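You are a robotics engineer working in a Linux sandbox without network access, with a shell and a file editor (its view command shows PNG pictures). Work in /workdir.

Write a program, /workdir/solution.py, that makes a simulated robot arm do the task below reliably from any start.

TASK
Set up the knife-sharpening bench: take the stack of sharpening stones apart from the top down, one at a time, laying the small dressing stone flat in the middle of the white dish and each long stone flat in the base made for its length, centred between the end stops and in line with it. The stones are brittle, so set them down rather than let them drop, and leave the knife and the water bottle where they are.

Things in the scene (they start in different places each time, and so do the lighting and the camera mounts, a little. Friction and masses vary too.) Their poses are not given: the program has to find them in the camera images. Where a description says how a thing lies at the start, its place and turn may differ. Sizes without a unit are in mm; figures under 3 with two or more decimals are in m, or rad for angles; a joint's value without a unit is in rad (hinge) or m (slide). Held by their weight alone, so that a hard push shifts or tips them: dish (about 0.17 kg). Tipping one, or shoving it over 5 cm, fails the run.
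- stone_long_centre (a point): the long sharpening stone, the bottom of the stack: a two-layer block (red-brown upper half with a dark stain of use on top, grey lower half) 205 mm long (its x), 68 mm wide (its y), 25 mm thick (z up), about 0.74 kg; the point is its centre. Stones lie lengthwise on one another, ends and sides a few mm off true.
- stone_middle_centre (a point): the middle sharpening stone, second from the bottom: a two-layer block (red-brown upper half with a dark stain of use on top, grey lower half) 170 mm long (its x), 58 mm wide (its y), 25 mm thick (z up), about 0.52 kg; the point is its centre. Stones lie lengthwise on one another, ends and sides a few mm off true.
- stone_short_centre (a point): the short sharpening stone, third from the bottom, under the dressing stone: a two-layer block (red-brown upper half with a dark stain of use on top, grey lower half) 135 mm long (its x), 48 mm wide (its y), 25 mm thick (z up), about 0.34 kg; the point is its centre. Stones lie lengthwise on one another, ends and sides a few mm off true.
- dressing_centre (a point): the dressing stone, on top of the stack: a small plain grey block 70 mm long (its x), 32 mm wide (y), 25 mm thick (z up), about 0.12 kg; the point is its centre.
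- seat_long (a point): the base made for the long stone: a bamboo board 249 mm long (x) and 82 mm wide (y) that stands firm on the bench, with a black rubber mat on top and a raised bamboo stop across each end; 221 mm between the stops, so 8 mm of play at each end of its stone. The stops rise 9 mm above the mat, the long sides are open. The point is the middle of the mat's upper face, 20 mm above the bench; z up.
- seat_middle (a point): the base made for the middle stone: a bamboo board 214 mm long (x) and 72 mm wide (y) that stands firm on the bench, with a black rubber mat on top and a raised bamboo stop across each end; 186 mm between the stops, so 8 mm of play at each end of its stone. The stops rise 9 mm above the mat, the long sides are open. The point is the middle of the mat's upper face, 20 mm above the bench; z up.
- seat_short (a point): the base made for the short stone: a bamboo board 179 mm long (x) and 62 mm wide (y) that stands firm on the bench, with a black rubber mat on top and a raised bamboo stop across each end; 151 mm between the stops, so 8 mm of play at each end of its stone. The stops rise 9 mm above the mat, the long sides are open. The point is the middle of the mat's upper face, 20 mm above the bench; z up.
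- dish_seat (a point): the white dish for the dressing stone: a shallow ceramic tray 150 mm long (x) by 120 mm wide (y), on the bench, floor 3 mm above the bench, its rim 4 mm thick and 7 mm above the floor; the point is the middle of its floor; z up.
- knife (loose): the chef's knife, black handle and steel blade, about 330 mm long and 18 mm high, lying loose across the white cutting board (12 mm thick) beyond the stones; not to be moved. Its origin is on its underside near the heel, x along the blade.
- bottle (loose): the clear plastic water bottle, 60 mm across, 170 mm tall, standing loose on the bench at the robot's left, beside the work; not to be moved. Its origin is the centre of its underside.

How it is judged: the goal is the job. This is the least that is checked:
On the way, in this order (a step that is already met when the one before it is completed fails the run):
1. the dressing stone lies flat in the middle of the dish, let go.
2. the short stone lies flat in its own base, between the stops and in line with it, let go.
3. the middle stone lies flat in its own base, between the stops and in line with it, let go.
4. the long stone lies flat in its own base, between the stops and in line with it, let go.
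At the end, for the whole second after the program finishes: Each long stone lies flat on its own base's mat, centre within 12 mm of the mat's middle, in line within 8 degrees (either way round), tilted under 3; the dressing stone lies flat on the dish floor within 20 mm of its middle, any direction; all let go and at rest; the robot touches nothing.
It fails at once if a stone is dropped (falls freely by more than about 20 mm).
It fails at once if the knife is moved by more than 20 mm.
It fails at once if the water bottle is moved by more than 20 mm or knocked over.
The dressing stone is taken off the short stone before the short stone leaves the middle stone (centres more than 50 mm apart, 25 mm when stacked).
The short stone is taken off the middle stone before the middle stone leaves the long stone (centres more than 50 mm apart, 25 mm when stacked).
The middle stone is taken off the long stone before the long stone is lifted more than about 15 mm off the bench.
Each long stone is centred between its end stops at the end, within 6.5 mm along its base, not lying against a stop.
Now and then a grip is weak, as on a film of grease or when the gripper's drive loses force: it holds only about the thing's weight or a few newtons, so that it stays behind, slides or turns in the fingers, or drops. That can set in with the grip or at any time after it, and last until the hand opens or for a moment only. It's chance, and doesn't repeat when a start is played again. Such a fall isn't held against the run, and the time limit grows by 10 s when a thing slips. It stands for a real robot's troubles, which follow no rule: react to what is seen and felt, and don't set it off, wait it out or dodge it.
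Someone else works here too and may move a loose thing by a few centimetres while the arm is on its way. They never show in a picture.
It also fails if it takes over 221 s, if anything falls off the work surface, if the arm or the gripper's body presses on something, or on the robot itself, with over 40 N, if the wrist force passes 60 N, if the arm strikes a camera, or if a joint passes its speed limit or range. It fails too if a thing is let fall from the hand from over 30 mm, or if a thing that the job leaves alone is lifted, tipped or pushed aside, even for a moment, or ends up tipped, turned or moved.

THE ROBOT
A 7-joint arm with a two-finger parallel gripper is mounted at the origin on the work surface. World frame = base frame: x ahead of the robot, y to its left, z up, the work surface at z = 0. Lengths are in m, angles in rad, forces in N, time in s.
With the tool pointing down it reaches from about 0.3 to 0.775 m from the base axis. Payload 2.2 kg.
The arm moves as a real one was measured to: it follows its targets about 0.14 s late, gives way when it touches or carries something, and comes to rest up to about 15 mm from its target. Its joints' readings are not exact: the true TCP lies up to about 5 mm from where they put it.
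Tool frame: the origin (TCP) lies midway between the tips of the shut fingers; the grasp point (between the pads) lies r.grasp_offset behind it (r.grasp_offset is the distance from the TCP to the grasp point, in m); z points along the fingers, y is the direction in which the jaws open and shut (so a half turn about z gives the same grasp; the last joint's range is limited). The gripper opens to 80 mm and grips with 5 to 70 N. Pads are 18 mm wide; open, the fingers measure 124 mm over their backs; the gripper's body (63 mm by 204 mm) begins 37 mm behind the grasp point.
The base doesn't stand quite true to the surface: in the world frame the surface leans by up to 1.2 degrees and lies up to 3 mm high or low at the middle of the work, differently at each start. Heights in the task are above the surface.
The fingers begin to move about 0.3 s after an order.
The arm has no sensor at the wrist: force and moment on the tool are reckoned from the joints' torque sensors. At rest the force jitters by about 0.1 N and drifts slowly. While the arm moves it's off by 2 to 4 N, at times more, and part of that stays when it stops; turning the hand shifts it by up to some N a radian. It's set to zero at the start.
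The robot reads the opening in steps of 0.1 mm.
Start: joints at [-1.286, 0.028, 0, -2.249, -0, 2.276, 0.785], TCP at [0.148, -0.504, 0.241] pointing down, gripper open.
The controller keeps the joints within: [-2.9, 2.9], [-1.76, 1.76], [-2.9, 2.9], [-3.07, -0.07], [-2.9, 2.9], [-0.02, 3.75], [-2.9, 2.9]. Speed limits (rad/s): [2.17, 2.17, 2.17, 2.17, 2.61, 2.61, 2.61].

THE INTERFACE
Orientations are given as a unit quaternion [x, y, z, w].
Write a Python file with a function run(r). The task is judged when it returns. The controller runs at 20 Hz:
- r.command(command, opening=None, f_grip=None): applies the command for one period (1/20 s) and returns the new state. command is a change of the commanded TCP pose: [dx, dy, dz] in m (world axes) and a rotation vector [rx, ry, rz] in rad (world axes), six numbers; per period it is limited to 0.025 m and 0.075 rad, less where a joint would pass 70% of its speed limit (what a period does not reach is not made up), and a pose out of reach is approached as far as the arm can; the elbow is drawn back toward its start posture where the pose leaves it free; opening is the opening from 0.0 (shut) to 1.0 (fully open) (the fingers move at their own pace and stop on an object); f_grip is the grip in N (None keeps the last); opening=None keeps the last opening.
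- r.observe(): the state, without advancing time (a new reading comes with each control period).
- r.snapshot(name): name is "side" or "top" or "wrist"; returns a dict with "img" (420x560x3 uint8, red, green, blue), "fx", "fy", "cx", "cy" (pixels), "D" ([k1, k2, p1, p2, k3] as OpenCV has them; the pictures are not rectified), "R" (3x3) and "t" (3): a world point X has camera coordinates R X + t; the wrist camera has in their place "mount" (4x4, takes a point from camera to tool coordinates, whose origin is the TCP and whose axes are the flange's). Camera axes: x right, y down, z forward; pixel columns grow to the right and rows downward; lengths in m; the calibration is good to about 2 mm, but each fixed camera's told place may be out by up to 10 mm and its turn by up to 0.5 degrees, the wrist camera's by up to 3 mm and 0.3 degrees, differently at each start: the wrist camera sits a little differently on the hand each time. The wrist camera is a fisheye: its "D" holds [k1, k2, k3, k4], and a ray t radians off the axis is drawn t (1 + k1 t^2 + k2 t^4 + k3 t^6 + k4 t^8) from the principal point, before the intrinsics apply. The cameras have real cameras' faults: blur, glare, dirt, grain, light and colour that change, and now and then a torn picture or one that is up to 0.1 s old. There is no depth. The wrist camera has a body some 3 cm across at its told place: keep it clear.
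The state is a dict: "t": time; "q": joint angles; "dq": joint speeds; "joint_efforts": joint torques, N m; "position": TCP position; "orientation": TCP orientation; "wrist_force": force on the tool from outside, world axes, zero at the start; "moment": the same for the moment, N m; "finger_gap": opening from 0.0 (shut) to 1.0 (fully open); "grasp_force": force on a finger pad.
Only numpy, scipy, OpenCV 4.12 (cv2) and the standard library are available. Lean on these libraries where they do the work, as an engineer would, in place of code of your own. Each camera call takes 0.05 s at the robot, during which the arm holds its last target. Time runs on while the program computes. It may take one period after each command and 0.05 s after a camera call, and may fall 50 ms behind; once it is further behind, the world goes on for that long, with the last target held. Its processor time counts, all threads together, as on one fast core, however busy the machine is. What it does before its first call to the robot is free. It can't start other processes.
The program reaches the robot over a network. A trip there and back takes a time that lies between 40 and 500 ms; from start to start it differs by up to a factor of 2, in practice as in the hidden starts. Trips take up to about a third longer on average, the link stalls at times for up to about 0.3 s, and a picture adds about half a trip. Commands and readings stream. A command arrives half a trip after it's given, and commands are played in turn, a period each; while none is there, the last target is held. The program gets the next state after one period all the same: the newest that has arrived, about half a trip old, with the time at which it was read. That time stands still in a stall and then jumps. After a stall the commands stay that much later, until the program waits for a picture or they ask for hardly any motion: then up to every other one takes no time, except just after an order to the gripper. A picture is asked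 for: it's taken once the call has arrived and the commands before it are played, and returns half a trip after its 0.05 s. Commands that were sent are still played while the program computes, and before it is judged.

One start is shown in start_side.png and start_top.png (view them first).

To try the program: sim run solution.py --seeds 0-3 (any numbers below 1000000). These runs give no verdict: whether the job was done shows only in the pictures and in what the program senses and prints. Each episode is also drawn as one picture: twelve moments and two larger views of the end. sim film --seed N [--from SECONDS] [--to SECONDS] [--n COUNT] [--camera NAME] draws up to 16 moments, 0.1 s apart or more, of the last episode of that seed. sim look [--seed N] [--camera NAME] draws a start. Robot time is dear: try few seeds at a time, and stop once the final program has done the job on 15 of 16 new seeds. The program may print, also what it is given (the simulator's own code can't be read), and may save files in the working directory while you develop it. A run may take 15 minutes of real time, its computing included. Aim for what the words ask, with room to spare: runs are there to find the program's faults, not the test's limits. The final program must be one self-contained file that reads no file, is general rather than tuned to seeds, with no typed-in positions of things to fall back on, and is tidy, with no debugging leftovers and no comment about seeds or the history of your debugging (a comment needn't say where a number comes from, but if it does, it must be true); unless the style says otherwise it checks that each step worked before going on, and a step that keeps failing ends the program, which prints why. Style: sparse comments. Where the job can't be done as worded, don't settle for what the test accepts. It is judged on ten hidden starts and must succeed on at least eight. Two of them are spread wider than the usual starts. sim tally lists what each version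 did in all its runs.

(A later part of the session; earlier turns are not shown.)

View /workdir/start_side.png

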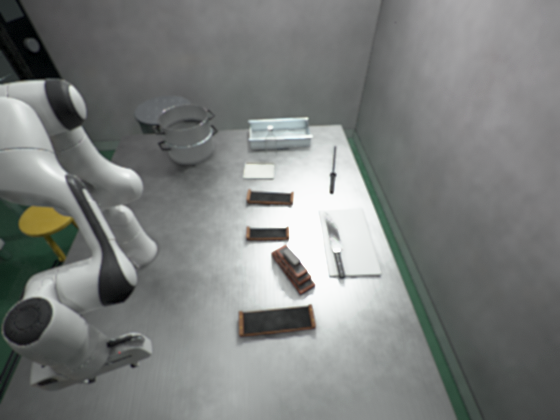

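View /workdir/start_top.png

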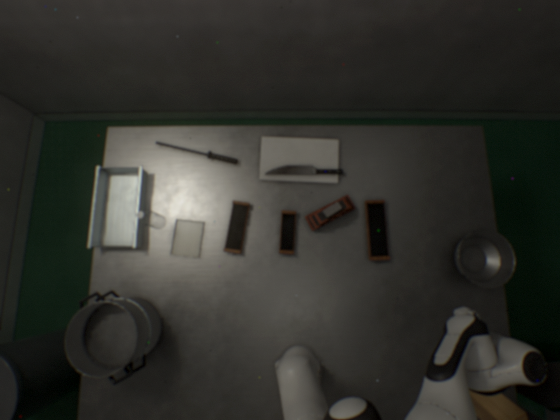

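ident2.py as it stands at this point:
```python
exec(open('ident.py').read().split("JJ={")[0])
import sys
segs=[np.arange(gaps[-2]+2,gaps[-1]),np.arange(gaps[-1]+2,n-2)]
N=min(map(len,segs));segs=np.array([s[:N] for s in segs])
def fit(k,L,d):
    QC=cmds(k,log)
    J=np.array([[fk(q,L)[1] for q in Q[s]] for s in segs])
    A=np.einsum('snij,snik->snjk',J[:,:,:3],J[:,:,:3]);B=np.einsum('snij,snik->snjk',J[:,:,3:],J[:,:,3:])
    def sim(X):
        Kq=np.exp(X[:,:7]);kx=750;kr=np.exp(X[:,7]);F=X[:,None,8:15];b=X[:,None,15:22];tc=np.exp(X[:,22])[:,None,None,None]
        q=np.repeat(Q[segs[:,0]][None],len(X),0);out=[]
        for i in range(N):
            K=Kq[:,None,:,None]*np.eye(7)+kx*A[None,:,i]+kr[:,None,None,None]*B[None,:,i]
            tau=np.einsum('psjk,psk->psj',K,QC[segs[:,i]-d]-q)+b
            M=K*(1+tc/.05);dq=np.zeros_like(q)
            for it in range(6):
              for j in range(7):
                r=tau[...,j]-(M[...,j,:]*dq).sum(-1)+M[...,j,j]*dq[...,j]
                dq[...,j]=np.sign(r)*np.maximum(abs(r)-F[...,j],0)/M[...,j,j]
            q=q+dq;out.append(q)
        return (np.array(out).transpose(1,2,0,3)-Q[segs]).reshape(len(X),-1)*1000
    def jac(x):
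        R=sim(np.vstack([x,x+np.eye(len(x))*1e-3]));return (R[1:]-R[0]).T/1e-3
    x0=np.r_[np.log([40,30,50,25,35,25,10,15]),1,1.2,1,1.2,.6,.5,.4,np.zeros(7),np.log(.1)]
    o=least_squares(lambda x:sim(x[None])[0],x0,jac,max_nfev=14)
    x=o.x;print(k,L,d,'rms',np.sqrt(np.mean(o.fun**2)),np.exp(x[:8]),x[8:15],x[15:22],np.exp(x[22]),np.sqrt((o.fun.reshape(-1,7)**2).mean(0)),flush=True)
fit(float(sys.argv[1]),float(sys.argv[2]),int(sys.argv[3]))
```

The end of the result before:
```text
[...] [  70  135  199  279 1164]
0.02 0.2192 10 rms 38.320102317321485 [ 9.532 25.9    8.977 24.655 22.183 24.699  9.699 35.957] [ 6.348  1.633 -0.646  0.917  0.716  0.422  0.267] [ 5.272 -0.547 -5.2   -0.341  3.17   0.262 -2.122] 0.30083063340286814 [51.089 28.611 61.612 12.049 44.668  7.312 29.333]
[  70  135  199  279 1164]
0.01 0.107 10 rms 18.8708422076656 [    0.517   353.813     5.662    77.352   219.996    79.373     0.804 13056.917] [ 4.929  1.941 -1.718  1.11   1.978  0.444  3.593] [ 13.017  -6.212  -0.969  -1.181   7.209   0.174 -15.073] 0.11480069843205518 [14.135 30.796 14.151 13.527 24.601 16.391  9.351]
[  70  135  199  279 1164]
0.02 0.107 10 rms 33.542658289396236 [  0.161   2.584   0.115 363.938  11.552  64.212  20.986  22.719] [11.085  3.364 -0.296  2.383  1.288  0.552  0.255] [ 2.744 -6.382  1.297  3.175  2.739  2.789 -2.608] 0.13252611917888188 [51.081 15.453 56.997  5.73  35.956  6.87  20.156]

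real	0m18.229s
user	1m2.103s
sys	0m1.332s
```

```bash
cd /workdir; sed -i 's/@(q0-qc)/@((q0-qc)*np.array([0,0,1,0,0,0,0]))/' ident.py; export OMP_NUM_THREADS=1; python3 - <<'E'
exec(open('ident.py').read().split("JJ={")[0])
for k in (0.01,0.02,0.03,0.05):
    QC=cmds(k,log); print(k)
    for i in (69,134,198,278,600,1160,1500,1900): print('  ',i,Q[i],(QC[i-8]-Q[i])*1000)
E
```

```text
[  70  135  199  279 1164]
0.01
   69 [-0.819 -0.027  0.2   -2.296  0.     2.276  0.48 ] [-74.546  16.826  73.31   25.977   3.6   -15.978 -17.072]
   134 [-0.263 -0.177  0.256 -2.464  0.063  2.275  0.718] [-207.067  -45.733  210.736  -21.058   68.576    5.401  -32.35 ]
   198 [ 0.307  0.049  0.277 -2.207 -0.001  2.262  1.363] [-360.548   24.361  371.242   23.627  -55.956  -20.828   51.344]
   278 [ 0.332  0.193  0.047 -2.245 -0.006  2.428  0.885] [-328.299    5.997  330.186   -6.568 -105.461    5.566   60.125]
   600 [ 0.376  0.189 -0.024 -2.249 -0.006  2.441  0.879] [-89.109  -3.066  95.489  -3.695 -20.491  -3.476   5.784]
   1160 [-0.301  0.533 -0.088 -1.749  0.067  2.283  1.152] [ 126.659   18.487 -149.645   23.496   93.468  -24.456  -47.509]
   1500 [-0.385  0.543 -0.001 -1.724  0.011  2.271  1.187] [ 51.336  -3.834 -56.016   4.737  27.19   -5.172  -7.876]
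   1900 [-0.383  0.544  0.001 -1.733 -0.013  2.267  1.184] [  2.69   -5.943  -4.276   4.3    14.728  -0.595 -22.917]
0.02
   69 [-0.819 -0.027  0.2   -2.296  0.     2.276  0.48 ] [-30.528  16.942  29.348  25.977   2.998 -15.976 -16.631]
   134 [-0.263 -0.177  0.256 -2.464  0.063  2.275  0.718] [-94.527 -35.314  99.186 -21.83   34.097   8.261  -6.283]
   198 [ 0.307  0.049  0.277 -2.207 -0.001  2.262  1.363] [-152.766   15.596  160.875   23.435  -34.341  -20.117   35.825]
   278 [ 0.332  0.193  0.047 -2.245 -0.006  2.428  0.885] [-108.028   -5.799  109.611   -7.557  -38.196    8.757   12.734]
   600 [ 0.376  0.189 -0.024 -2.249 -0.006  2.441  0.879] [-14.932  -3.557  21.249  -3.76    0.639  -3.266  -9.116]
   1160 [-0.301  0.533 -0.088 -1.749  0.067  2.283  1.152] [ 69.333  12.038 -83.946  22.396  48.539 -20.65  -20.299]
   1500 [-0.385  0.543 -0.001 -1.724  0.011  2.271  1.187] [ 8.425 -4.57  -7.055  4.61  -5.539 -4.742 12.002]
   1900 [-0.383  0.544  0.001 -1.733 -0.013  2.267  1.184] [ -6.489  -5.934   6.16    4.302   7.755  -0.601 -18.666]
0.03
   69 [-0.819 -0.027  0.2   -2.296  0.     2.276  0.48 ] [  5.967  17.021  -7.102  25.976   2.508 -15.976 -16.273]
   134 [-0.263 -0.177  0.256 -2.464  0.063  2.275  0.718] [-15.884 -30.037  21.147 -22.21   11.544   9.662  10.773]
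   198 [ 0.307  0.049  0.277 -2.207 -0.001  2.262  1.363] [-29.598  12.501  36.42   23.373 -23.546 -19.888  28.073]
   278 [ 0.332  0.193  0.047 -2.245 -0.006  2.428  0.885] [-16.676  -7.711  18.176  -7.713 -11.957   9.258  -5.767]
   600 [ 0.376  0.189 -0.024 -2.249 -0.006  2.441  0.879] [ -9.845  -3.553  16.157  -3.761   2.086  -3.262 -10.136]
   1160 [-0.301  0.533 -0.088 -1.749  0.067  2.283  1.152] [ 25.468   8.551 -33.868  21.8    14.678 -18.604   0.275]
   1500 [-0.385  0.543 -0.001 -1.724  0.011  2.271  1.187] [ -0.062  -4.583   2.627   4.608 -12.006  -4.734  15.931]
   1900 [-0.383  0.544  0.001 -1.733 -0.013  2.267  1.184] [ -6.604  -5.934   6.291   4.302   7.668  -0.601 -18.613]
0.05
   69 [-0.819 -0.027  0.2   -2.296  0.     2.276  0.48 ] [ 61.524  17.114 -62.593  25.976   1.775 -15.974 -15.737]
   134 [-0.263 -0.177  0.256 -2.464  0.063  2.275  0.718] [ 81.601 -25.483 -75.653 -22.531 -15.206  10.845  31.004]
   198 [ 0.307  0.049  0.277 -2.207 -0.001  2.262  1.363] [100.419  10.488 -94.845  23.334 -13.053 -19.745  20.538]
   278 [ 0.332  0.193  0.047 -2.245 -0.006  2.428  0.885] [ 39.86   -8.1   -38.406  -7.744   4.105   9.359 -17.094]
   600 [ 0.376  0.189 -0.024 -2.249 -0.006  2.441  0.879] [-12.716  -3.556  19.031  -3.761   1.27   -3.264  -9.56 ]
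   1160 [-0.301  0.533 -0.088 -1.749  0.067  2.283  1.152] [-27.508   5.943  26.467  21.354 -25.825 -17.079  24.933]
   1500 [-0.385  0.543 -0.001 -1.724  0.011  2.271  1.187] [ -3.804  -4.575   6.896   4.609 -14.858  -4.739  17.664]
   1900 [-0.383  0.544  0.001 -1.733 -0.013  2.267  1.184] [ -6.042  -5.936   5.652   4.301   8.095  -0.6   -18.873]
```

```bash
cd /workdir; export OMP_NUM_THREADS=1; time (for a in "0.03 0.107 10" "0.035 0.107 10" "0.035 0.2192 10" "0.04 0.107 10"; do python3 ident2.py $a & done; wait)
```

```text
[  70  135  199  279 1164]
0.035 0.107 10 rms 3.1092328101822675 [ 86.961  15.561 325.298  46.457  62.776  36.18    6.98    8.079] [2.633 2.136 0.856 1.531 1.151 0.44  0.236] [ 0.679  2.193  0.408 -0.902 -0.092 -0.118 -0.015] 0.033481760392304785 [4.215 0.628 5.332 0.964 3.71  0.638 2.447]
[  70  135  199  279 1164]
0.03 0.107 10 rms 5.790885970624267 [  2.057  31.759 756.567  54.115 267.197  43.752  49.53   60.9  ] [ 1.682  2.469 -0.448  1.774  4.584  0.779  1.454] [ 0.348  2.384  1.385 -0.917 -1.053 -0.185 -0.155] 0.065873825975774 [ 8.976  0.391 10.516  0.787  5.44   0.705  3.568]
[  70  135  199  279 1164]
0.04 0.107 10 rms 1.82584091684602 [  4.315  17.847 164.762  46.713  86.872  37.38   16.283  20.259] [1.411 2.206 0.567 1.582 1.8   0.531 0.551] [ 0.086  2.243 -0.171 -0.927 -0.089 -0.148 -0.017] 0.04692815452093294 [2.233 0.514 2.972 0.841 2.274 0.516 1.763]
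[  70  135  199  279 1164]
0.035 0.2192 10 rms 3.0601837328815633 [  7.482  31.069 425.225  81.047 207.672  63.493  43.547  42.461] [1.982 2.888 0.935 2.228 3.973 0.982 1.278] [ 0.416  2.606  0.225 -0.928 -0.452 -0.129 -0.065] 0.03462522561054004 [3.65  0.666 5.536 0.845 3.709 0.693 2.488]

real	0m14.962s
user	0m58.305s
sys	0m0.764s
```

```bash
cd /workdir; export OMP_NUM_THREADS=1; time (for a in "0.045 0.107 10" "0.05 0.107 10" "0.05 0.2192 10" "0.06 0.107 10"; do python3 ident2.py $a & done; wait)
python3 - <<'E'
exec(open('ident.py').read().split("JJ={")[0])
for i in list(range(265,345,4)): print(i,round(t[i],2),Q[i],log[i][2]['joint_efforts'])
E
```

```text
[  70  135  199  279 1164]
0.05 0.107 10 rms 1.0019481658581935 [20.169 12.615 30.759 42.51  68.619 37.047 18.69  27.566] [1.216 2.15  0.835 1.549 1.684 0.571 0.671] [ 0.109  2.192 -0.054 -0.964 -0.035 -0.168 -0.019] 0.05557231019433556 [1.471 0.485 1.463 0.78  0.845 0.502 0.956]
[  70  135  199  279 1164]
0.045 0.107 10 rms 1.1735796563415966 [39.135  5.194 44.303 44.799 74.328 35.605 17.35  23.267] [1.587 2.131 0.996 1.576 1.695 0.553 0.596] [ 0.33   2.118  0.072 -0.943 -0.05  -0.164 -0.022] 0.03854128190245622 [1.541 0.595 1.592 0.85  1.347 0.507 1.259]
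[  70  135  199  279 1164]
0.06 0.107 10 rms 1.137243480202331 [13.97  15.789 18.785 41.873 42.715 37.59  15.024 28.258] [1.31  2.168 1.04  1.543 1.217 0.573 0.618] [ 0.319  2.231  0.224 -0.968 -0.047 -0.168 -0.024] 0.05950810723867549 [1.665 0.466 1.694 0.761 1.065 0.505 1.107]
[  70  135  199  279 1164]
0.05 0.2192 10 rms 1.3231047030866312 [ 7.482 31.832 23.873 74.177 95.701 60.531 22.597 25.899] [0.707 2.657 0.464 1.991 2.198 0.807 0.701] [-0.245  2.592 -0.372 -0.994 -0.05  -0.113 -0.03 ] 0.05994330294781221 [1.734 0.628 2.354 0.833 1.006 0.741 1.027]
[  70  135  199  279 1164]
265 15.66 [ 0.323  0.193  0.056 -2.245 -0.007  2.428  0.885] [  0.964 -34.425   0.119  20.213  -0.07    3.046  -0.408]
269 15.86 [ 0.326  0.193  0.053 -2.245 -0.006  2.428  0.885] [  1.119 -34.337   0.309  19.979  -0.015   2.953  -0.408]
273 16.06 [ 0.329  0.193  0.05  -2.245 -0.006  2.428  0.885] [  1.23  -34.36    0.392  20.058   0.036   2.963  -0.415]
277 16.24 [ 0.331  0.193  0.048 -2.245 -0.006  2.428  0.885] [  1.198 -34.21    0.312  20.023   0.05    2.965  -0.436]
281 17.09 [ 0.339  0.193  0.04  -2.245 -0.006  2.428  0.884] [  1.001 -34.461   0.065  20.348   0.126   3.079  -0.412]
285 17.3 [ 0.339  0.193  0.04  -2.245 -0.006  2.428  0.884] [  0.945 -34.368   0.032  20.261   0.115   3.083  -0.375]
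289 17.49 [ 0.339  0.193  0.04  -2.245 -0.006  2.428  0.884] [  1.211 -34.611   0.323  20.402   0.107   3.104  -0.387]
293 17.69 [ 0.345  0.193  0.04  -2.245 -0.007  2.428  0.884] [  1.15  -34.36    0.465  20.148   0.105   3.031  -0.389]
297 17.9 [ 0.354  0.193  0.04  -2.245 -0.006  2.428  0.884] [  1.462 -34.39    0.94   20.072   0.117   2.971  -0.392]
301 18.1 [ 0.361  0.193  0.04  -2.245 -0.006  2.428  0.884] [  1.389 -34.256   0.945  20.124   0.09    3.002  -0.396]
305 18.28 [ 0.368  0.193  0.04  -2.245 -0.006  2.428  0.884] [  2.013 -34.174   1.703  19.9     0.106   2.888  -0.451]
309 18.5 [ 0.376  0.193  0.04  -2.245 -0.007  2.428  0.884] [  1.895 -34.73    1.646  20.514   0.11    3.091  -0.413]
313 18.7 [ 0.378  0.193  0.04  -2.245 -0.007  2.428  0.884] [  0.949 -34.71    0.387  20.332   0.077   3.015  -0.391]
317 18.88 [ 0.378  0.193  0.04  -2.245 -0.006  2.428  0.884] [  1.059 -34.689   0.304  20.292   0.107   2.982  -0.383]
321 19.1 [ 0.378  0.193  0.04  -2.245 -0.006  2.428  0.884] [  1.14  -34.673   0.198  20.263   0.142   3.003  -0.386]
325 19.29 [ 0.379  0.193  0.038 -2.245 -0.006  2.428  0.884] [  0.844 -34.138   0.007  20.01    0.212   2.966  -0.386]
329 19.48 [ 0.379  0.193  0.031 -2.245 -0.007  2.428  0.884] [  0.886 -35.364   0.33   20.995   0.239   3.267  -0.431]
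333 19.7 [ 0.379  0.193  0.023 -2.245 -0.006  2.428  0.884] [ -0.238 -34.063  -0.59   19.677   0.335   2.815  -0.343]
337 19.89 [ 0.379  0.193  0.016 -2.245 -0.007  2.428  0.884] [ -0.174 -34.113  -0.32   19.399   0.428   2.68   -0.345]
341 20.09 [ 0.379  0.193  0.009 -2.245 -0.006  2.428  0.884] [ -0.264 -35.111  -0.142  20.784   0.456   3.208  -0.377]

real	0m16.938s
user	0m59.770s
sys	0m2.185s
```

```bash
cd /workdir; export OMP_NUM_THREADS=1; sed -e 's/kx=750;/kx=np.exp(X[:,23])[:,None,None,None];/; s/Kq=np.exp(X\[:,:7\])/Kq=np.exp(X[:,:7]*0+x0[:7])/; s/np.log(.1)\]/np.log(.1),np.log(400)]/; s/np.exp(x\[22\])/np.exp(x[22:])/; s/max_nfev=14/max_nfev=25/' ident2.py > ident3.py;  (for a in "0.05 0.107 9" "0.05 0.107 10" "0.05 0.2192 10" "0.05 0.15 10"; do python3 ident3.py $a & done; wait)
```

```text
[  70  135  199  279 1164]
0.05 0.107 9 rms 1.2258536393103698 [4.000e+01 2.915e+33 1.442e+19 1.905e-75 9.332e-43 6.818e-03 1.881e-06 2.265e+01] [1.965 2.45  1.303 1.553 0.934 0.518 0.461] [ 0.304  2.904 -0.035 -1.339 -0.06  -0.263  0.002] [  0.117 990.673] [1.895 0.612 1.398 0.897 1.113 1.144 1.117]
[  70  135  199  279 1164]
0.05 0.15 10 rms 1.4341964675610195 [4.000e+01 6.274e+48 2.227e+12 1.442e-14 8.643e-06 2.959e+02 2.057e+43 2.280e+01] [1.876 2.231 1.298 1.425 0.95  0.528 0.461] [ 0.298  2.562 -0.029 -1.144 -0.085 -0.215  0.003] [  0.067 842.243] [2.183 0.559 1.607 0.914 1.506 1.263 1.426]
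[  70  135  199  279 1164]
0.05 0.2192 10 rms 1.79346436380684 [4.000e+001 0.000e+000        inf 0.000e+000 0.000e+000 8.497e+237 1.647e+097 2.264e+001] [1.742 1.903 1.228 1.262 0.984 0.543 0.457] [ 0.305  1.988  0.01  -0.8   -0.101 -0.136  0.002] [  0.057 604.961] [2.747 0.606 1.999 1.024 2.083 1.334 1.856]
[  70  135  199  279 1164]
0.05 0.107 10 rms 1.2355207655024176 [4.000e+001 5.794e+009 4.176e-017 2.291e+000 4.543e-043 1.984e-025 8.304e-133 2.228e+001] [1.938 2.437 1.321 1.551 0.934 0.517 0.458] [ 0.304  2.859 -0.028 -1.306 -0.057 -0.256  0.001] [  0.063 970.868] [1.911 0.573 1.415 0.898 1.138 1.145 1.135]
/workdir/ident3.py:26: RuntimeWarning: overflow encountered in exp
  x=o.x;print(k,L,d,'rms',np.sqrt(np.mean(o.fun**2)),np.exp(x[:8]),x[8:15],x[15:22],np.exp(x[22:]),np.sqrt((o.fun.reshape(-1,7)**2).mean(0)),flush=True)
```

```bash
cd /workdir; for s in $(seq 7 22); do sim look --seed $s --camera top; done | tail -2; python3 -c "
import cv2,numpy as np,glob,re
f=sorted(glob.glob('pics/look_*.png'),key=lambda s:int(re.findall(r'\d+',s)[0]))[-16:]
ims=[cv2.resize(cv2.imread(x)[110:320,70:490],None,fx=1.15,fy=1.15) for x in f]
cv2.imwrite('m.png',np.vstack([np.hstack(ims[i:i+4]) for i in range(0,16,4)]))"
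cat > ortho.py <<'E'
import cv2,numpy as np,pickle
from scipy.spatial.transform import Rotation as Rot
def cam(d):
    T=np.eye(4);T[:3,:3]=Rot.from_quat(d['state']['orientation']).as_matrix();T[:3,3]=d['state']['position'];return T@d['mount']
def ortho(d,z,x0,x1,y0,y1,res):
    xs=np.arange(x1,x0,-res);ys=np.arange(y1,y0,-res)
    X,Y=np.meshgrid(xs,ys,indexing='ij');P=np.stack([X,Y,X*0+z],-1).reshape(-1,3)
    T=cam(d);C=(P-T[:3,3])@T[:3,:3]
    K=np.array([[d['fx'],0,d['cx']],[0,d['fy'],d['cy']],[0,0,1]])
    uv=cv2.fisheye.distortPoints((C[:,:2]/np.maximum(C[:,2:],1e-3))[None],K,d['D']).reshape(*X.shape,2).astype(np.float32)
    return cv2.remap(d['img'][:,:,::-1].copy(),uv,None,cv2.INTER_CUBIC)
if __name__=='__main__':
    rows=[]
    for k in range(3):
        sh=[s for s in pickle.load(open(f'data/probe{k}.pkl','rb'))[1] if s['name']=='wrist']
        if k<2: sh=sh[1:]
        rows.append(np.hstack([ortho(s,0.02,.3,.9,y-.35,y+.35,.00125)[:480,:560] for s,y in zip(sh[2::-1],(.4,0,-.3))]))
    cv2.imwrite('m2.png',np.vstack(rows))
E
python3 ortho.py
```

View /workdir/m.png

View /workdir/m2.png

```text
picture: /workdir/pics/look_22.png
picture: /workdir/pics/look_23.png
```

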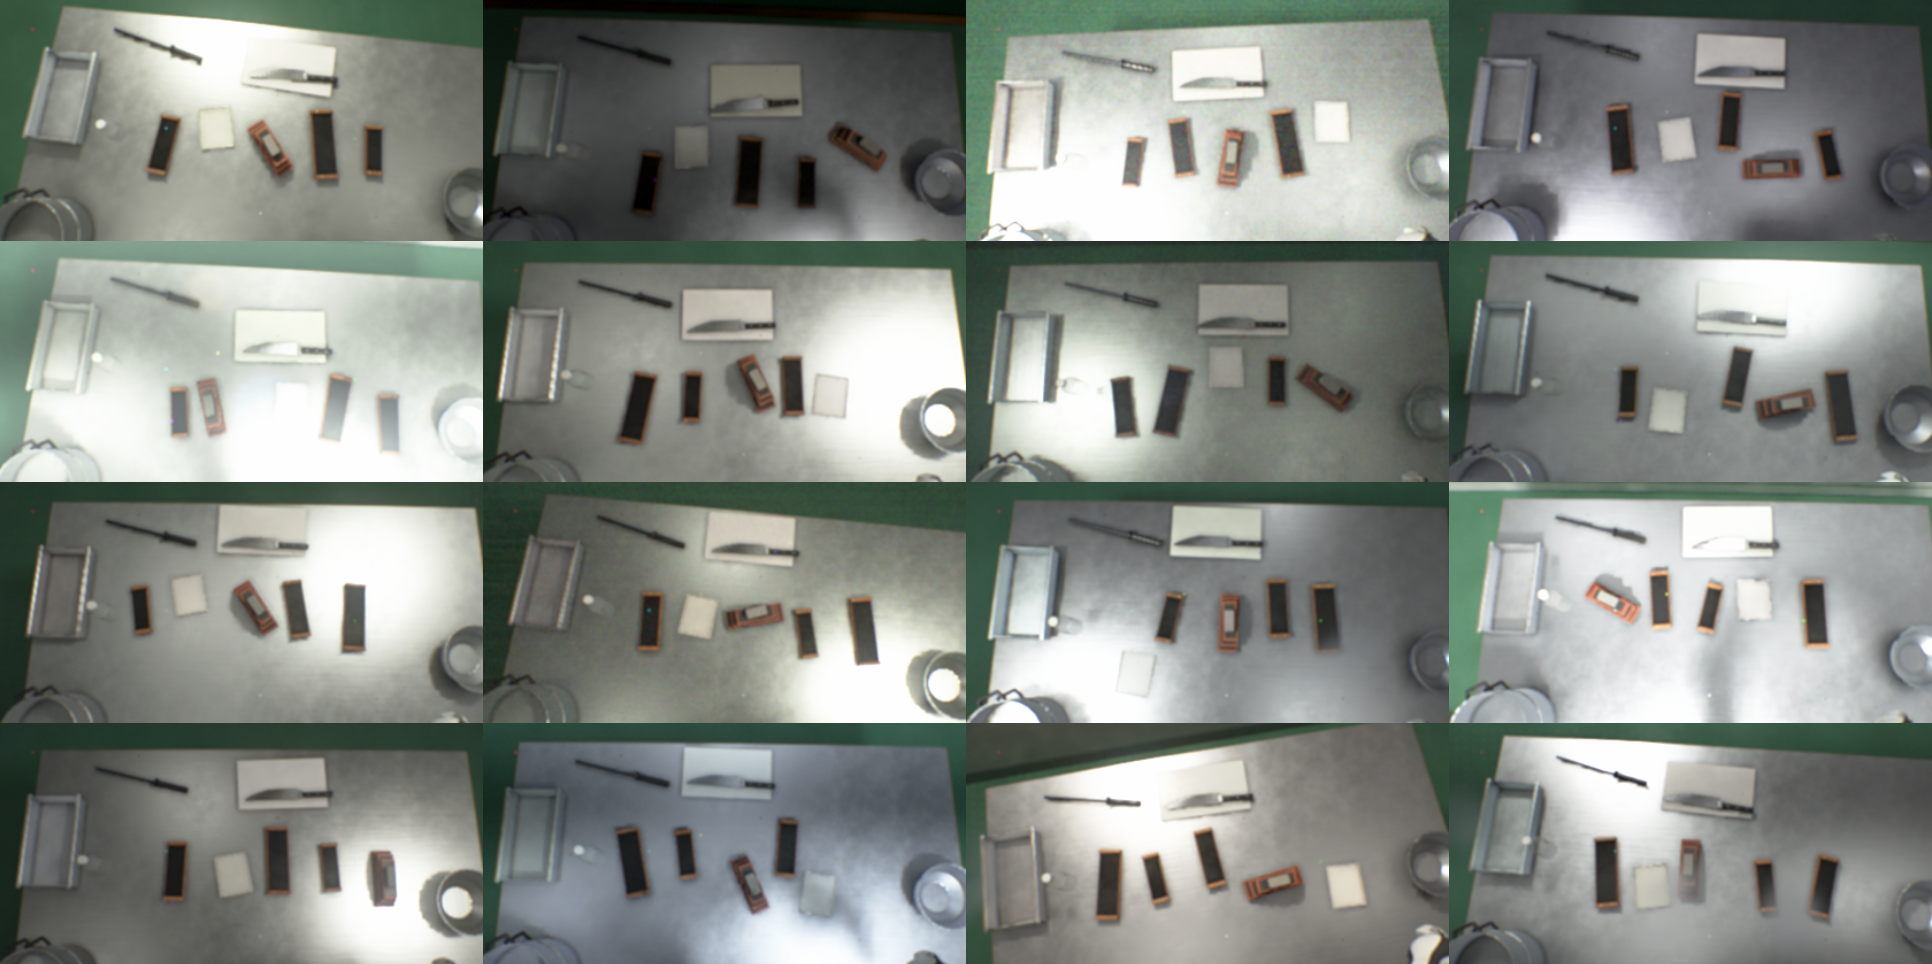

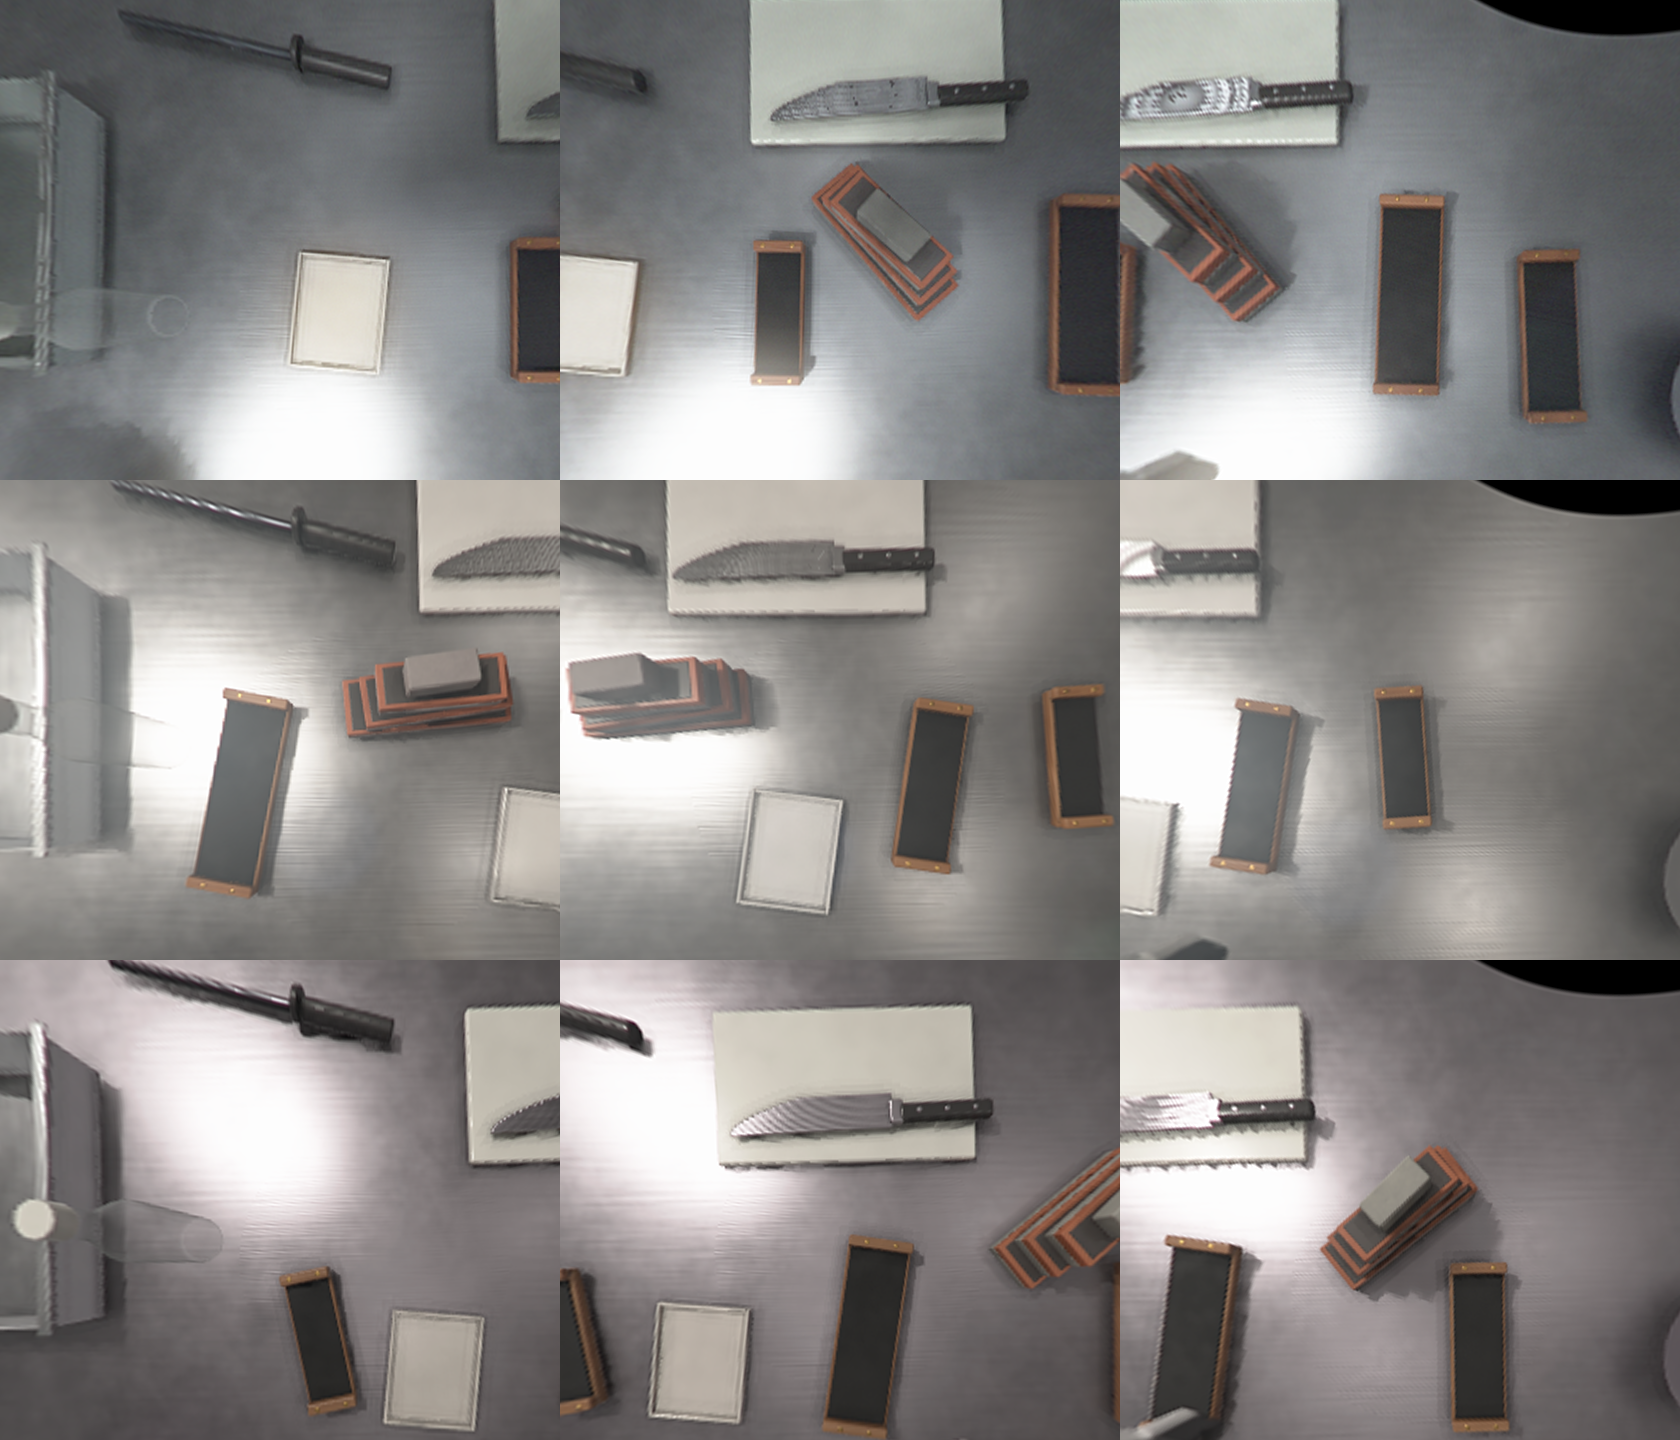

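```bash
mkdir -p /workdir/src; cd /workdir; cat > src/a_head.py <<'E'
"""Sets up the sharpening bench: unstacks the stones into the dish and their bases.

Things are found in wrist pictures by template search and measured by fitting the
edges of box models. Poses are 4x4 matrices; a thing's origin is the middle of its underside.
"""
import cv2
import numpy as np
from scipy.optimize import brentq
from scipy.spatial.transform import Rotation

cv2.setNumThreads(1)

MM = 0.001
DEG = np.pi / 180


class Failure(Exception):
    """The job cannot go on."""


# ---------------------------------------------------------------- poses

def pose(position=(0, 0, 0), rotvec=(0, 0, 0)):
    T = np.eye(4)
    T[:3, :3] = cv2.Rodrigues(np.array(rotvec, float))[0]
    T[:3, 3] = position
    return T


def shift(x=0.0, y=0.0, z=0.0):
    return pose((x, y, z))


def turn(angle):
    return pose(rotvec=(0, 0, angle))


def apply(T, points):
    return points @ T[:3, :3].T + T[:3, 3]


def twist(A, B):
    """Translation and rotation vector, in world axes, that take A to B."""
    return np.r_[B[:3, 3] - A[:3, 3], Rotation.from_matrix(B[:3, :3] @ A[:3, :3].T).as_rotvec()]


def offset(A, B):
    """Translation and rotation vector of B in the axes of A."""
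    return twist(np.eye(4), np.linalg.inv(A) @ B)


def heading(T):
    return np.arctan2(T[1, 0], T[0, 0])


def bearing(T):
    return np.arctan2(T[1, 3], T[0, 3])


def wrap(angle, period=2 * np.pi):
    return (angle + period / 2) % period - period / 2


def unit(vectors):
    return vectors / np.maximum(np.linalg.norm(vectors, axis=-1, keepdims=True), 1e-12)


E
cat > src/b_things.py <<'E'
# ---------------------------------------------------------------- models

PLAIN, WARM, HAND = 0, 1, 5
STONE_HEIGHT = 25 * MM
STOP_HEIGHT = 9 * MM
STAIN_INSET = (8, 5)
MAT_INSET, MAT_THICKNESS = 4, 2


def block(length, width, bottom, top, colour, x=0, y=0):
    """A box as its low corner, high corner and colour class; arguments in mm."""
    corners = [x - length / 2, y - width / 2, bottom, x + length / 2, y + width / 2, top]
    return np.r_[np.array(corners) * MM, colour]


class Thing:
    """Boxes to fit, and the face (its height, and any dark panel in it) to search for."""

    def __init__(self, name, blocks, face, panel=None, mass=0.0, floor=0.0):
        self.name, self.mass, self.floor = name, mass, floor * MM
        self.face = face * MM
        self.panel = None if panel is None else np.array(panel) * MM
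        self.blocks = np.array(blocks)
        self.size = self.blocks[:, 3:6].max(0) - self.blocks[:, :3].min(0)
        self.pose = None
        points, tangents = [], []
        for low, high in zip(self.blocks[:, :3], self.blocks[:, 3:6]):
            for axis in (0, 1):
                count = int(np.clip((high - low)[axis] / (4 * MM), 8, 36))
                for side in (low, high):
                    for z in {low[2], high[2]}:
                        edge = np.tile([side[0], side[1], z], (count, 1))
                        edge[:, axis] = np.linspace(low[axis] + 2 * MM, high[axis] - 2 * MM, count)
                        points.append(edge)
                        tangents.append(np.tile(np.eye(3)[axis], (count, 1)))
        self.points, self.tangents = np.vstack(points), np.vstack(tangents)


def make_stone(name, length, width, mass):
    stain = (length - 2 * STAIN_INSET[0], width - 2 * STAIN_INSET[1])
    blocks = [block(length, width, 0, 12.5, PLAIN), block(length, width, 12.5, 25, WARM),
              block(*stain, 25.05, 25.05, PLAIN)]
    return Thing(name, blocks, 25, stain, mass)


def make_base(name, length, width):
    mat = (length - 28, width - 2 * MAT_INSET)
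    board = 20 - MAT_THICKNESS
    stops = [block(14, width, board, 29, WARM, x=end * (length / 2 - 7)) for end in (-1, 1)]
    blocks = [block(length, width, 0, board, WARM), block(*mat, board, 20, PLAIN), *stops]
    return Thing(name, blocks, 24, mat, floor=20)


def hand_blocks(gap):
    """The gripper in tool coordinates, a little oversize."""
    fingers = [block(24, 28, -50, 2, HAND, y=side * (gap / MM / 2 + 12.5)) for side in (-1, 1)]
    return np.array([block(66, 208, -115, -42, HAND), *fingers])


E
cat > src/c_vision.py <<'E'
# ---------------------------------------------------------------- vision

def cast(origin, rays, solids):
    """Nearest hit of each ray, as a multiple of its length, and the colour class there."""
    depth, colour = np.full(len(rays), np.inf), np.full(len(rays), PLAIN)
    for T, blocks in solids:
        start = (origin - T[:3, 3]) @ T[:3, :3]
        inverse = 1 / (T[:3, :3].T @ rays.T + 1e-12)
        for box in blocks:
            a, b = (box[:3] - start)[:, None] * inverse, (box[3:6] - start)[:, None] * inverse
            enter, leave = np.minimum(a, b).max(0), np.maximum(a, b).min(0)
            hit = (enter <= leave) & (enter > 0) & (enter < depth)
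            depth[hit], colour[hit] = enter[hit], box[6]
    return depth, colour


class View:
    """One wrist picture and the pose it was taken from."""

    def __init__(self, shot, tool, gap):
        self.tool, self.camera = tool, tool @ shot["mount"]
        self.eye = self.camera[:3, 3]
        self.K = np.array([[shot["fx"], 0, shot["cx"]], [0, shot["fy"], shot["cy"]], [0, 0, 1]])
        self.D = np.array(shot["D"], float)
        self.hand = (tool, hand_blocks(gap))
        rgb = shot["img"].astype(np.float32)
        bench = rgb[40:260:4, 100:460:4].reshape(-1, 3) + 1
        rgb /= np.median(bench / bench.mean(1, keepdims=True), axis=0) * np.median(bench)
        self.rgb = cv2.GaussianBlur(rgb, (0, 0), 0.6)
        self.warmth = self.rgb @ np.float32([1, -0.5, -0.5])

    def project(self, points):
        local = (points - self.eye) @ self.camera[:3, :3]
        flat = local[:, :2] / np.maximum(local[:, 2:], MM)
        return cv2.fisheye.distortPoints(flat[None], self.K, self.D)[0]

    def edges(self, thing, T, solids):
        """Indices of the model's edge points that show, and which side of each is warm."""
        points = apply(T, thing.points)
        rays = points - self.eye
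        reach = np.linalg.norm(rays, axis=1)
        across = unit(np.cross(rays, thing.tangents @ T[:3, :3].T))
        wide = 1.2 * reach[:, None] / self.K[0, 0]
        probes = np.vstack([rays + across * step for step in (0.1 * MM, -0.1 * MM, wide, -wide)])
        depth, colour = cast(self.eye, probes, [(T, thing.blocks), self.hand, *solids])
        depth, colour = depth.reshape(4, -1), colour.reshape(4, -1)
        polarity = colour[0] - colour[1]
        pixels = self.project(points)
        shows = (depth[:2].min(0) > 1 - 1.5 * MM / reach) & (colour < HAND).all(0)
        shows &= ((pixels > 5) & (pixels < np.array(self.warmth.shape[::-1]) - 5)).all(1)
        shows &= rays @ self.camera[:3, 2] > 0.25 * reach
        if thing.panel is not None:
            shows &= (polarity != 0) & (polarity == colour[2] - colour[3])
        return np.flatnonzero(shows), polarity[shows]

    def match(self, thing, T, index, polarity, span):
        """Per edge point: pixels to the picture's edge, its contrast, and d(pixels)/d(pose)."""
        local, tangents = thing.points[index], thing.tangents[index]
        pixels = self.project(apply(T, local))
        slopes = np.stack([self.project(apply(T, local + step)) - pixels
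                           for step in np.eye(3) * 1e-5], axis=-1) / 1e-5
        along = unit(np.einsum("nij,nj->ni", slopes, tangents))
        normal = np.c_[-along[:, 1], along[:, 0]]
        steps = np.arange(-span - 1, span + 1.01, 0.5)
        grid = pixels[:, None] + normal[:, None] * steps[:, None]
        image = self.rgb if thing.panel is None else self.warmth
        profile = np.mean([cv2.remap(image, np.float32(grid + k * along[:, None]), None, cv2.INTER_LINEAR)
                           for k in (-1, 0, 1)], axis=0)
        rise = profile[:, 2:] - profile[:, :-2]
        if thing.panel is None:
            rise = np.linalg.norm(rise, axis=2) / np.sqrt(3)
        else:
            rise = rise * polarity[:, None]
        left, middle, right = rise[:, :-2], rise[:, 1:-1], rise[:, 2:]
        peaks = np.where((middle >= left) & (middle > right), middle, 0).clip(0)
        best = np.argmax(np.sqrt(peaks) * np.exp(-(steps[2:-2] / span) ** 2), axis=1)
        pick = np.arange(len(best)), best
        bend = np.maximum(2 * middle[pick] - left[pick] - right[pick], 1e-6)
        found = steps[2:-2][best] + 0.25 * np.clip((right[pick] - left[pick]) / bend, -1, 1)
        push = np.einsum("ni,nij->nj", normal, slopes)
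        return found, peaks[pick], np.c_[push, np.cross(local, push)]

    def flatten(self, points, solids):
        """The picture laid onto a grid of world points, and how well each point is seen."""
        pixels = self.project(points.reshape(-1, 3)).reshape(*points.shape[:2], 2)
        rgb = cv2.remap(self.rgb, np.float32(pixels), None, cv2.INTER_LINEAR)
        coarse = points[::3, ::3]
        rays = coarse.reshape(-1, 3) - self.eye
        clear = cast(self.eye, rays, [self.hand, *solids])[0] > 1
        clear &= unit(rays) @ self.camera[:3, 2] > 0.3
        weight = np.float32(clear * unit(rays)[:, 2] ** 6).reshape(coarse.shape[:2])
        weight = cv2.resize(cv2.erode(weight, None), points.shape[1::-1])
        return rgb, weight * (rgb.max(2) > 0)


MIN_CONTRAST = 0.02


def fit(thing, start, views, solids, spread, prior=None, spans=(6, 4, 3, 2, 2)):
    """Refines a pose on the pictures' edges; `spread` is how far it may be from `prior`.

    Returns the pose and the share of the model's visible edges that lie on picture edges.
    """
    T, prior = start, start if prior is None else prior
    stiffness = np.diag(1 / np.square(spread))
    support = 0.0
    for number, span in enumerate(spans):
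        if number % 2 == 0:
            visible = [(view, *view.edges(thing, T, solids)) for view in views]
        matches = [view.match(thing, T, index, polarity, span)
                   for view, index, polarity in visible if len(index)]
        if sum(len(m[0]) for m in matches) < 12:
            return start, 0.0
        found, contrast, jacobian = (np.concatenate(part) for part in zip(*matches))
        trust = contrast ** 2 / (contrast ** 2 + (2 * MIN_CONTRAST) ** 2)
        pull = stiffness @ offset(T, prior)
        miss = found
        for scale in (span, span / 2, span / 4, span / 4):
            weighted = jacobian.T * trust / (1 + (miss / scale) ** 2)
            step = np.linalg.solve(weighted @ jacobian + stiffness, weighted @ found + pull)
            miss = found - jacobian @ step
        T = T @ pose(step[:3], step[3:])
        support = np.mean((np.abs(miss) < 1) & (contrast > MIN_CONTRAST))
    return T, support


def draw_face(thing, angle, cell, radius):
    """The thing's face seen from above: 1 on a plain face or on the frame round a panel."""
    axis = np.arange(-radius, radius + 1) * cell
    x, y = np.meshgrid(axis, axis, indexing="ij")
    u = np.abs(np.stack([x * np.cos(angle) + y * np.sin(angle), y * np.cos(angle) - x * np.sin(angle)], -1))

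    def inside(size):
        return np.float32(np.clip((size[:2] / 2 - u) / cell + 0.5, 0, 1).prod(-1))

    return inside(thing.size) - (0 if thing.panel is None else inside(thing.panel)), inside(thing.size + 20 * MM)


def orientation_field(image, floor):
    """Edge directions as doubled angles, so that the contrast's sign does not matter."""
    smooth = cv2.GaussianBlur(image, (0, 0), 0.8).reshape(*image.shape[:2], -1)
    gx, gy = np.gradient(smooth, axis=(0, 1))
    field = np.stack([(gx * gx - gy * gy).mean(2), (2 * gx * gy).mean(2)], -1)
    return field / ((gx * gx + gy * gy).mean(2, keepdims=True) + floor ** 2)


def search(thing, views, solids, level, extent, cell, angles, count):
    """Likely poses of a thing lying on the plane `level`, within `extent` of its origin."""
    radius = int(np.hypot(*thing.size[:2]) / 2 / cell) + 4
    xs, ys = (np.arange(-n - radius, n + radius + 1) * cell for n in np.int_(np.divide(extent, cell)))
    grid = apply(level, np.stack(np.meshgrid(xs, ys, [thing.face], indexing="ij"), -1)[:, :, 0])
    total, weights = 0, 1e-3
    for view in views:
        rgb, weight = view.flatten(grid, solids)
        if thing.panel is None:
            feature = orientation_field(rgb, 0.015)
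        else:
            feature = (rgb @ np.float32([1, -0.5, -0.5]) / (rgb.mean(2) + 0.3)).clip(0, 0.3)[..., None]
        total, weights = total + feature * weight[..., None], weights + weight[..., None]
    feature = cv2.GaussianBlur(np.float32(total / weights), (0, 0), 0.7)
    scores = []
    for angle in angles:
        face, support = draw_face(thing, angle, cell, radius)
        if thing.panel is None:
            template = orientation_field(face, 0.2)
        else:
            template = cv2.GaussianBlur(face, (0, 0), 0.7)
            template -= support * (template.sum() / support.sum())
        scores.append(cv2.matchTemplate(feature, template / np.abs(template).sum(), cv2.TM_CCORR))
    best, which = np.max(scores, axis=0), np.argmax(scores, axis=0)
    peaks = np.argwhere(best == cv2.dilate(best, np.ones((7, 7))))
    peaks = sorted(map(tuple, peaks), key=lambda peak: -best[peak])[:count]
    return [level @ shift(xs[i + radius], ys[j + radius]) @ turn(angles[which[i, j]]) for i, j in peaks]


E
cat > dev.py <<'E'
import pickle,time,glob,sys
exec(''.join(open(f).read() for f in sorted(glob.glob('/workdir/src/*.py'))))
np.set_printoptions(linewidth=200,suppress=True,precision=2)
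def mkview(d):
    s=d['state'];return View(d,pose(s['position'],Rotation.from_quat(s['orientation']).as_rotvec()),s['finger_gap']*.08)
def show(T): return np.r_[T[:3,3]*1000,Rotation.from_matrix(T[:3,:3]).as_euler('ZYX',degrees=True)[::-1]]
def draw(d,v,items,k=3):
    im=cv2.resize(d['img'][:,:,::-1],None,fx=k,fy=k,interpolation=cv2.INTER_CUBIC)
    for th,T in items:
        idx,pol=v.edges(th,T,[(t2,o.blocks) for o,t2 in items if o is not th])
        if len(idx):
          for p in v.project(apply(T,th.points[idx])): cv2.circle(im,tuple(np.int32((p+.5)*k)),1,(0,255,0),-1)
    return im
E
cat > t1.py <<'E'
from dev import *
B=[make_base('bs',179,62),make_base('bm',214,72),make_base('bl',249,82)]
S=[make_stone('s',135,48,0),make_stone('m',170,58,0),make_stone('l',205,68,0)]
dish=Thing('dish',[block(150,120,0,10,PLAIN)],10);dr=Thing('dr',[block(70,32,0,25,PLAIN)],25)
for k in range(3):
    sh=[s for s in pickle.load(open(f'data/probe{k}.pkl','rb'))[1] if s['name']=='wrist']
    if k<2: sh=sh[1:]
    V=[mkview(d) for d in sh[:3]]
    for th,z in [(b,0) for b in B]+[(dish,0),(S[0],.05)]:
        t=time.time();C=search(th,V,[],shift(.5,0,z),(.3,.6),.004,np.arange(-90,90,5)*DEG,4);t1=time.time()
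        for c in C:
            vs=sorted(V,key=lambda v:np.linalg.norm(v.eye-c[:3,3]))[:2]
            T,q=fit(th,c,vs,[],[.02,.02,.003,.015,.015,.1],spans=(4,3,2))
            print(k,th.name,show(c),show(T),round(q,2))
        print('   t',t1-t,time.time()-t1)
E
python3 t1.py
```

```text
0 bs [512.  76.   0.   0.   0.   0.] [511.68  76.43   1.41   0.22   0.75  -0.75] 0.61
0 bs [ 496. -480.    0.    0.    0.    0.] [ 496.77 -486.08    1.81   -0.75    0.47    1.81] 0.58
0 bs [ 464. -480.    0.    0.    0.    5.] [ 465.4  -486.19    4.     -1.16    0.56    2.61] 0.61
0 bs [ 564. -320.    0.    0.    0.    0.] [ 573.   -322.42  -18.76   -0.62    0.41   -1.52] 0.52
   t 1.5879809856414795 0.05070614814758301
0 bm [ 480. -484.    0.    0.    0.    0.] [ 480.28 -491.44   -0.18    0.46    0.84    2.22] 0.79
0 bm [ 548. -312.    0.    0.    0.    0.] [ 546.45 -308.      1.66   -0.2     0.16   -1.9 ] 0.52
0 bm [ 516. -312.    0.    0.    0.    0.] [ 516.37 -307.42    3.98   -0.43    1.29   -1.62] 0.49
0 bm [ 744. -324.    0.    0.    0.   -5.] [ 746.57 -320.91   -1.25   -0.05   -0.28   -3.12] 0.13
   t 0.15093755722045898 0.045566558837890625
0 bl [ 532. -312.    0.    0.    0.    0.] [ 531.34 -311.03   -1.49    1.14    1.46   -1.66] 0.86
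0 bl [ 764. -316.    0.    0.    0.    0.] [ 766.22 -315.94   -4.14    0.1    -0.58   -0.9 ] 0.17
0 bl [ 460. -492.    0.    0.    0.    5.] [ 462.15 -497.01    2.15   -0.49    0.57    2.24] 0.46
0 bl [ 696. -484.    0.    0.    0.    0.] [ 697.64 -475.37   -1.25   -0.05   -0.59    1.76] 0.17
   t 0.18095159530639648 0.0703132152557373
0 dish [508. 324.   0.   0.   0.   0.] [508.12 329.04  -1.99  -2.02  -0.06  -5.35] 0.72
0 dish [ 456. -520.    0.    0.    0.    0.] [ 460.21 -520.91    7.11    0.07    0.62    1.17] 0.51
0 dish [528. 192.   0.   0.   0. -90.] [523.62 187.86   0.27  -0.15   0.72 -91.42] 0.51
0 dish [512. 196.   0.   0.   0. -90.] [510.57 193.63  -2.92  -0.7    1.91 -95.17] 0.5
   t 1.5142619609832764 0.04520153999328613
0 s [600. -56.  50.   0.   0.  45.] [599.86 -56.28  49.48   0.04   0.74  46.43] 0.74
0 s [ 500. -452.   50.    0.    0.    0.] [ 502.62 -457.55   48.69   -0.32   -0.01    2.18] 0.25
0 s [ 460. -456.   50.    0.    0.    5.] [ 460.9  -459.21   48.28   -0.36   -0.04    2.02] 0.26
0 s [ 488. -324.   50.    0.    0.   -5.] [ 487.03 -323.75   48.11   -0.01    0.08   -1.67] 0.28
   t 0.12775731086730957 0.05236411094665527
1 bs [ 552. -304.    0.    0.    0.    5.] [ 554.97 -302.98   -5.63    0.51    0.18    3.73] 0.86
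1 bs [ 536. -112.    0.    0.    0.  -10.] [ 532.64 -117.13    0.88   -0.32    0.     -9.66] 0.35
1 bs [ 504. -104.    0.    0.    0.   -5.] [ 502.36 -110.35   -2.85   -0.33    0.33   -8.03] 0.44
1 bs [472. 444.   0.   0.   0. -10.] [473.17 449.81   2.57   0.51   0.29  -9.96] 0.41
   t 0.853410005569458 0.041167259216308594
1 bm [ 520. -112.    0.    0.    0.  -10.] [ 518.13 -115.75   -5.06   -0.38    0.59   -8.47] 0.79
1 bm [488. 448.   0.   0.   0. -15.] [491.47 450.9    3.33   0.88   0.11 -12.29] 0.44
1 bm [ 716. -136.    0.    0.    0.   -5.] [ 715.43 -143.35   -5.57    0.02   -0.86   -7.7 ] 0.16
1 bm [296. 492.   0.   0.   0. -10.] [299.35 491.11   3.55  -0.    -0.46 -10.84] 0.33
   t 0.15419960021972656 0.044797658920288086
1 bl [508. 448.   0.   0.   0. -10.] [507.66 450.49   2.3   -0.78  -0.24 -11.5 ] 0.58
1 bl [ 536. -120.    0.    0.    0.  -10.] [ 537.66 -118.59    2.18    0.16   -0.78  -12.63] 0.25
1 bl [ 500. -116.    0.    0.    0.   -5.] [ 498.26 -113.12    1.2     0.19    0.43   -3.64] 0.2
1 bl [276. 492.   0.   0.   0. -10.] [281.1  489.43   3.28   0.07  -0.5  -10.8 ] 0.33
   t 0.1286332607269287 0.049103498458862305
1 dish [432.  64.   0.   0.   0.  -5.] [433.44  65.87   0.47  -0.5   -0.54  -7.43] 0.89
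1 dish [616. 540.   0.   0.   0.   0.] [614.28 539.78  -0.12  -2.15  -0.61  -2.44] 0.44
1 dish [592. 540.   0.   0.   0.   0.] [593.28 538.98   1.16  -3.09  -0.7   -1.06] 0.46
1 dish [540. 544.   0.   0.   0.   0.] [543.76 541.62  -1.12  -3.34   0.57   0.54] 0.38
   t 1.4629435539245605 0.04753732681274414
1 s [628. 212.  50.   0.   0. -85.] [627.3  213.23  49.58   0.25  -0.15 -85.37] 0.61
1 s [ 540. -308.   50.    0.    0.    5.] [ 539.19 -309.05   59.41    0.13   -0.41    3.77] 0.45
1 s [540. -92.  50.   0.   0. -10.] [543.18 -97.28  43.67  -0.3    0.11  -8.39] 0.36
1 s [500. -88.  50.   0.   0.  -5.] [498.9  -90.73  44.18  -0.28   0.59  -8.45] 0.37
   t 0.7494761943817139 0.052736759185791016
2 bs [424. 352.   0.   0.   0.  10.] [424.67 351.95  -1.19  -1.41  -0.46  11.73] 0.72
2 bs [ 404. -396.    0.    0.    0.    0.] [ 403.65 -395.35   -2.78   -0.46   -0.35    0.96] 0.52
2 bs [ 592. -296.    0.    0.    0.  -50.] [ 585.41 -296.8     9.32    0.59    0.73  -49.26] 0.52
2 bs [ 432. -396.    0.    0.    0.    0.] [ 432.76 -394.92   -2.5    -0.69    0.11    0.89] 0.51
   t 1.3823983669281006 0.04454183578491211
2 bm [ 420. -396.    0.    0.    0.    0.] [ 416.61 -399.67   -8.9     1.47   -0.71    1.08] 0.89
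2 bm [416. -28.   0.   0.   0.  -5.] [413.48 -28.59  -7.04   0.33   0.55  -7.12] 0.38
2 bm [448. -32.   0.   0.   0. -10.] [444.69 -38.93   0.37   0.23  -0.56  -8.23] 0.52
2 bm [220.   0.   0.   0.   0. -10.] [219.19  -6.47  -2.04   0.18   0.3   -8.26] 0.43
   t 0.12146568298339844 0.04264187812805176
2 bl [432. -32.   0.   0.   0. -10.] [428.75 -33.89  -5.52  -0.64  -0.99  -8.  ] 0.9
2 bl [204.   4.   0.   0.   0. -10.] [201.6   -0.8   -2.83   0.32   0.48  -8.26] 0.45
2 bl [ 428. -340.    0.    0.    0.   40.] [ 427.29 -342.87   -6.06    0.17    1.04   39.28] 0.2
2 bl [ 204. -400.    0.    0.    0.    0.] [ 202.83 -389.95   -3.02    0.14    0.58   -1.05] 0.32
   t 0.14607453346252441 0.04935789108276367
2 dish [796. -96.   0.   0.   0. -90.] [793.64 -95.    -0.61  -0.97   0.04 -89.03] 0.58
2 dish [388. 196.   0.   0.   0.   0.] [383.58 197.01 -16.95   0.03   0.46  -1.23] 0.71
2 dish [ 404. -292.    0.    0.    0.    0.] [ 402.52 -297.7    -3.31    0.2    -0.45    1.24] 0.36
2 dish [788.  88.   0.   0.   0. -85.] [789.61  88.2    1.21  -0.67  -0.48 -86.91] 0.48
   t 1.340656042098999 0.06244039535522461
2 s [ 576. -304.   50.    0.    0.  -50.] [ 579.88 -301.05   44.5     0.22    0.35  -49.  ] 0.77
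2 s [444. 340.  50.   0.   0.  10.] [444.2  339.37  54.87   0.29   0.33  12.24] 0.43
2 s [ 408. -380.   50.    0.    0.    5.] [ 407.74 -382.3    49.79   -0.56   -0.09    0.91] 0.33
2 s [416. -16.  50.   0.   0.  -5.] [412.39 -15.69  49.52   0.03  -0.01  -7.88] 0.26
   t 0.14285635948181152 0.052304744720458984
```

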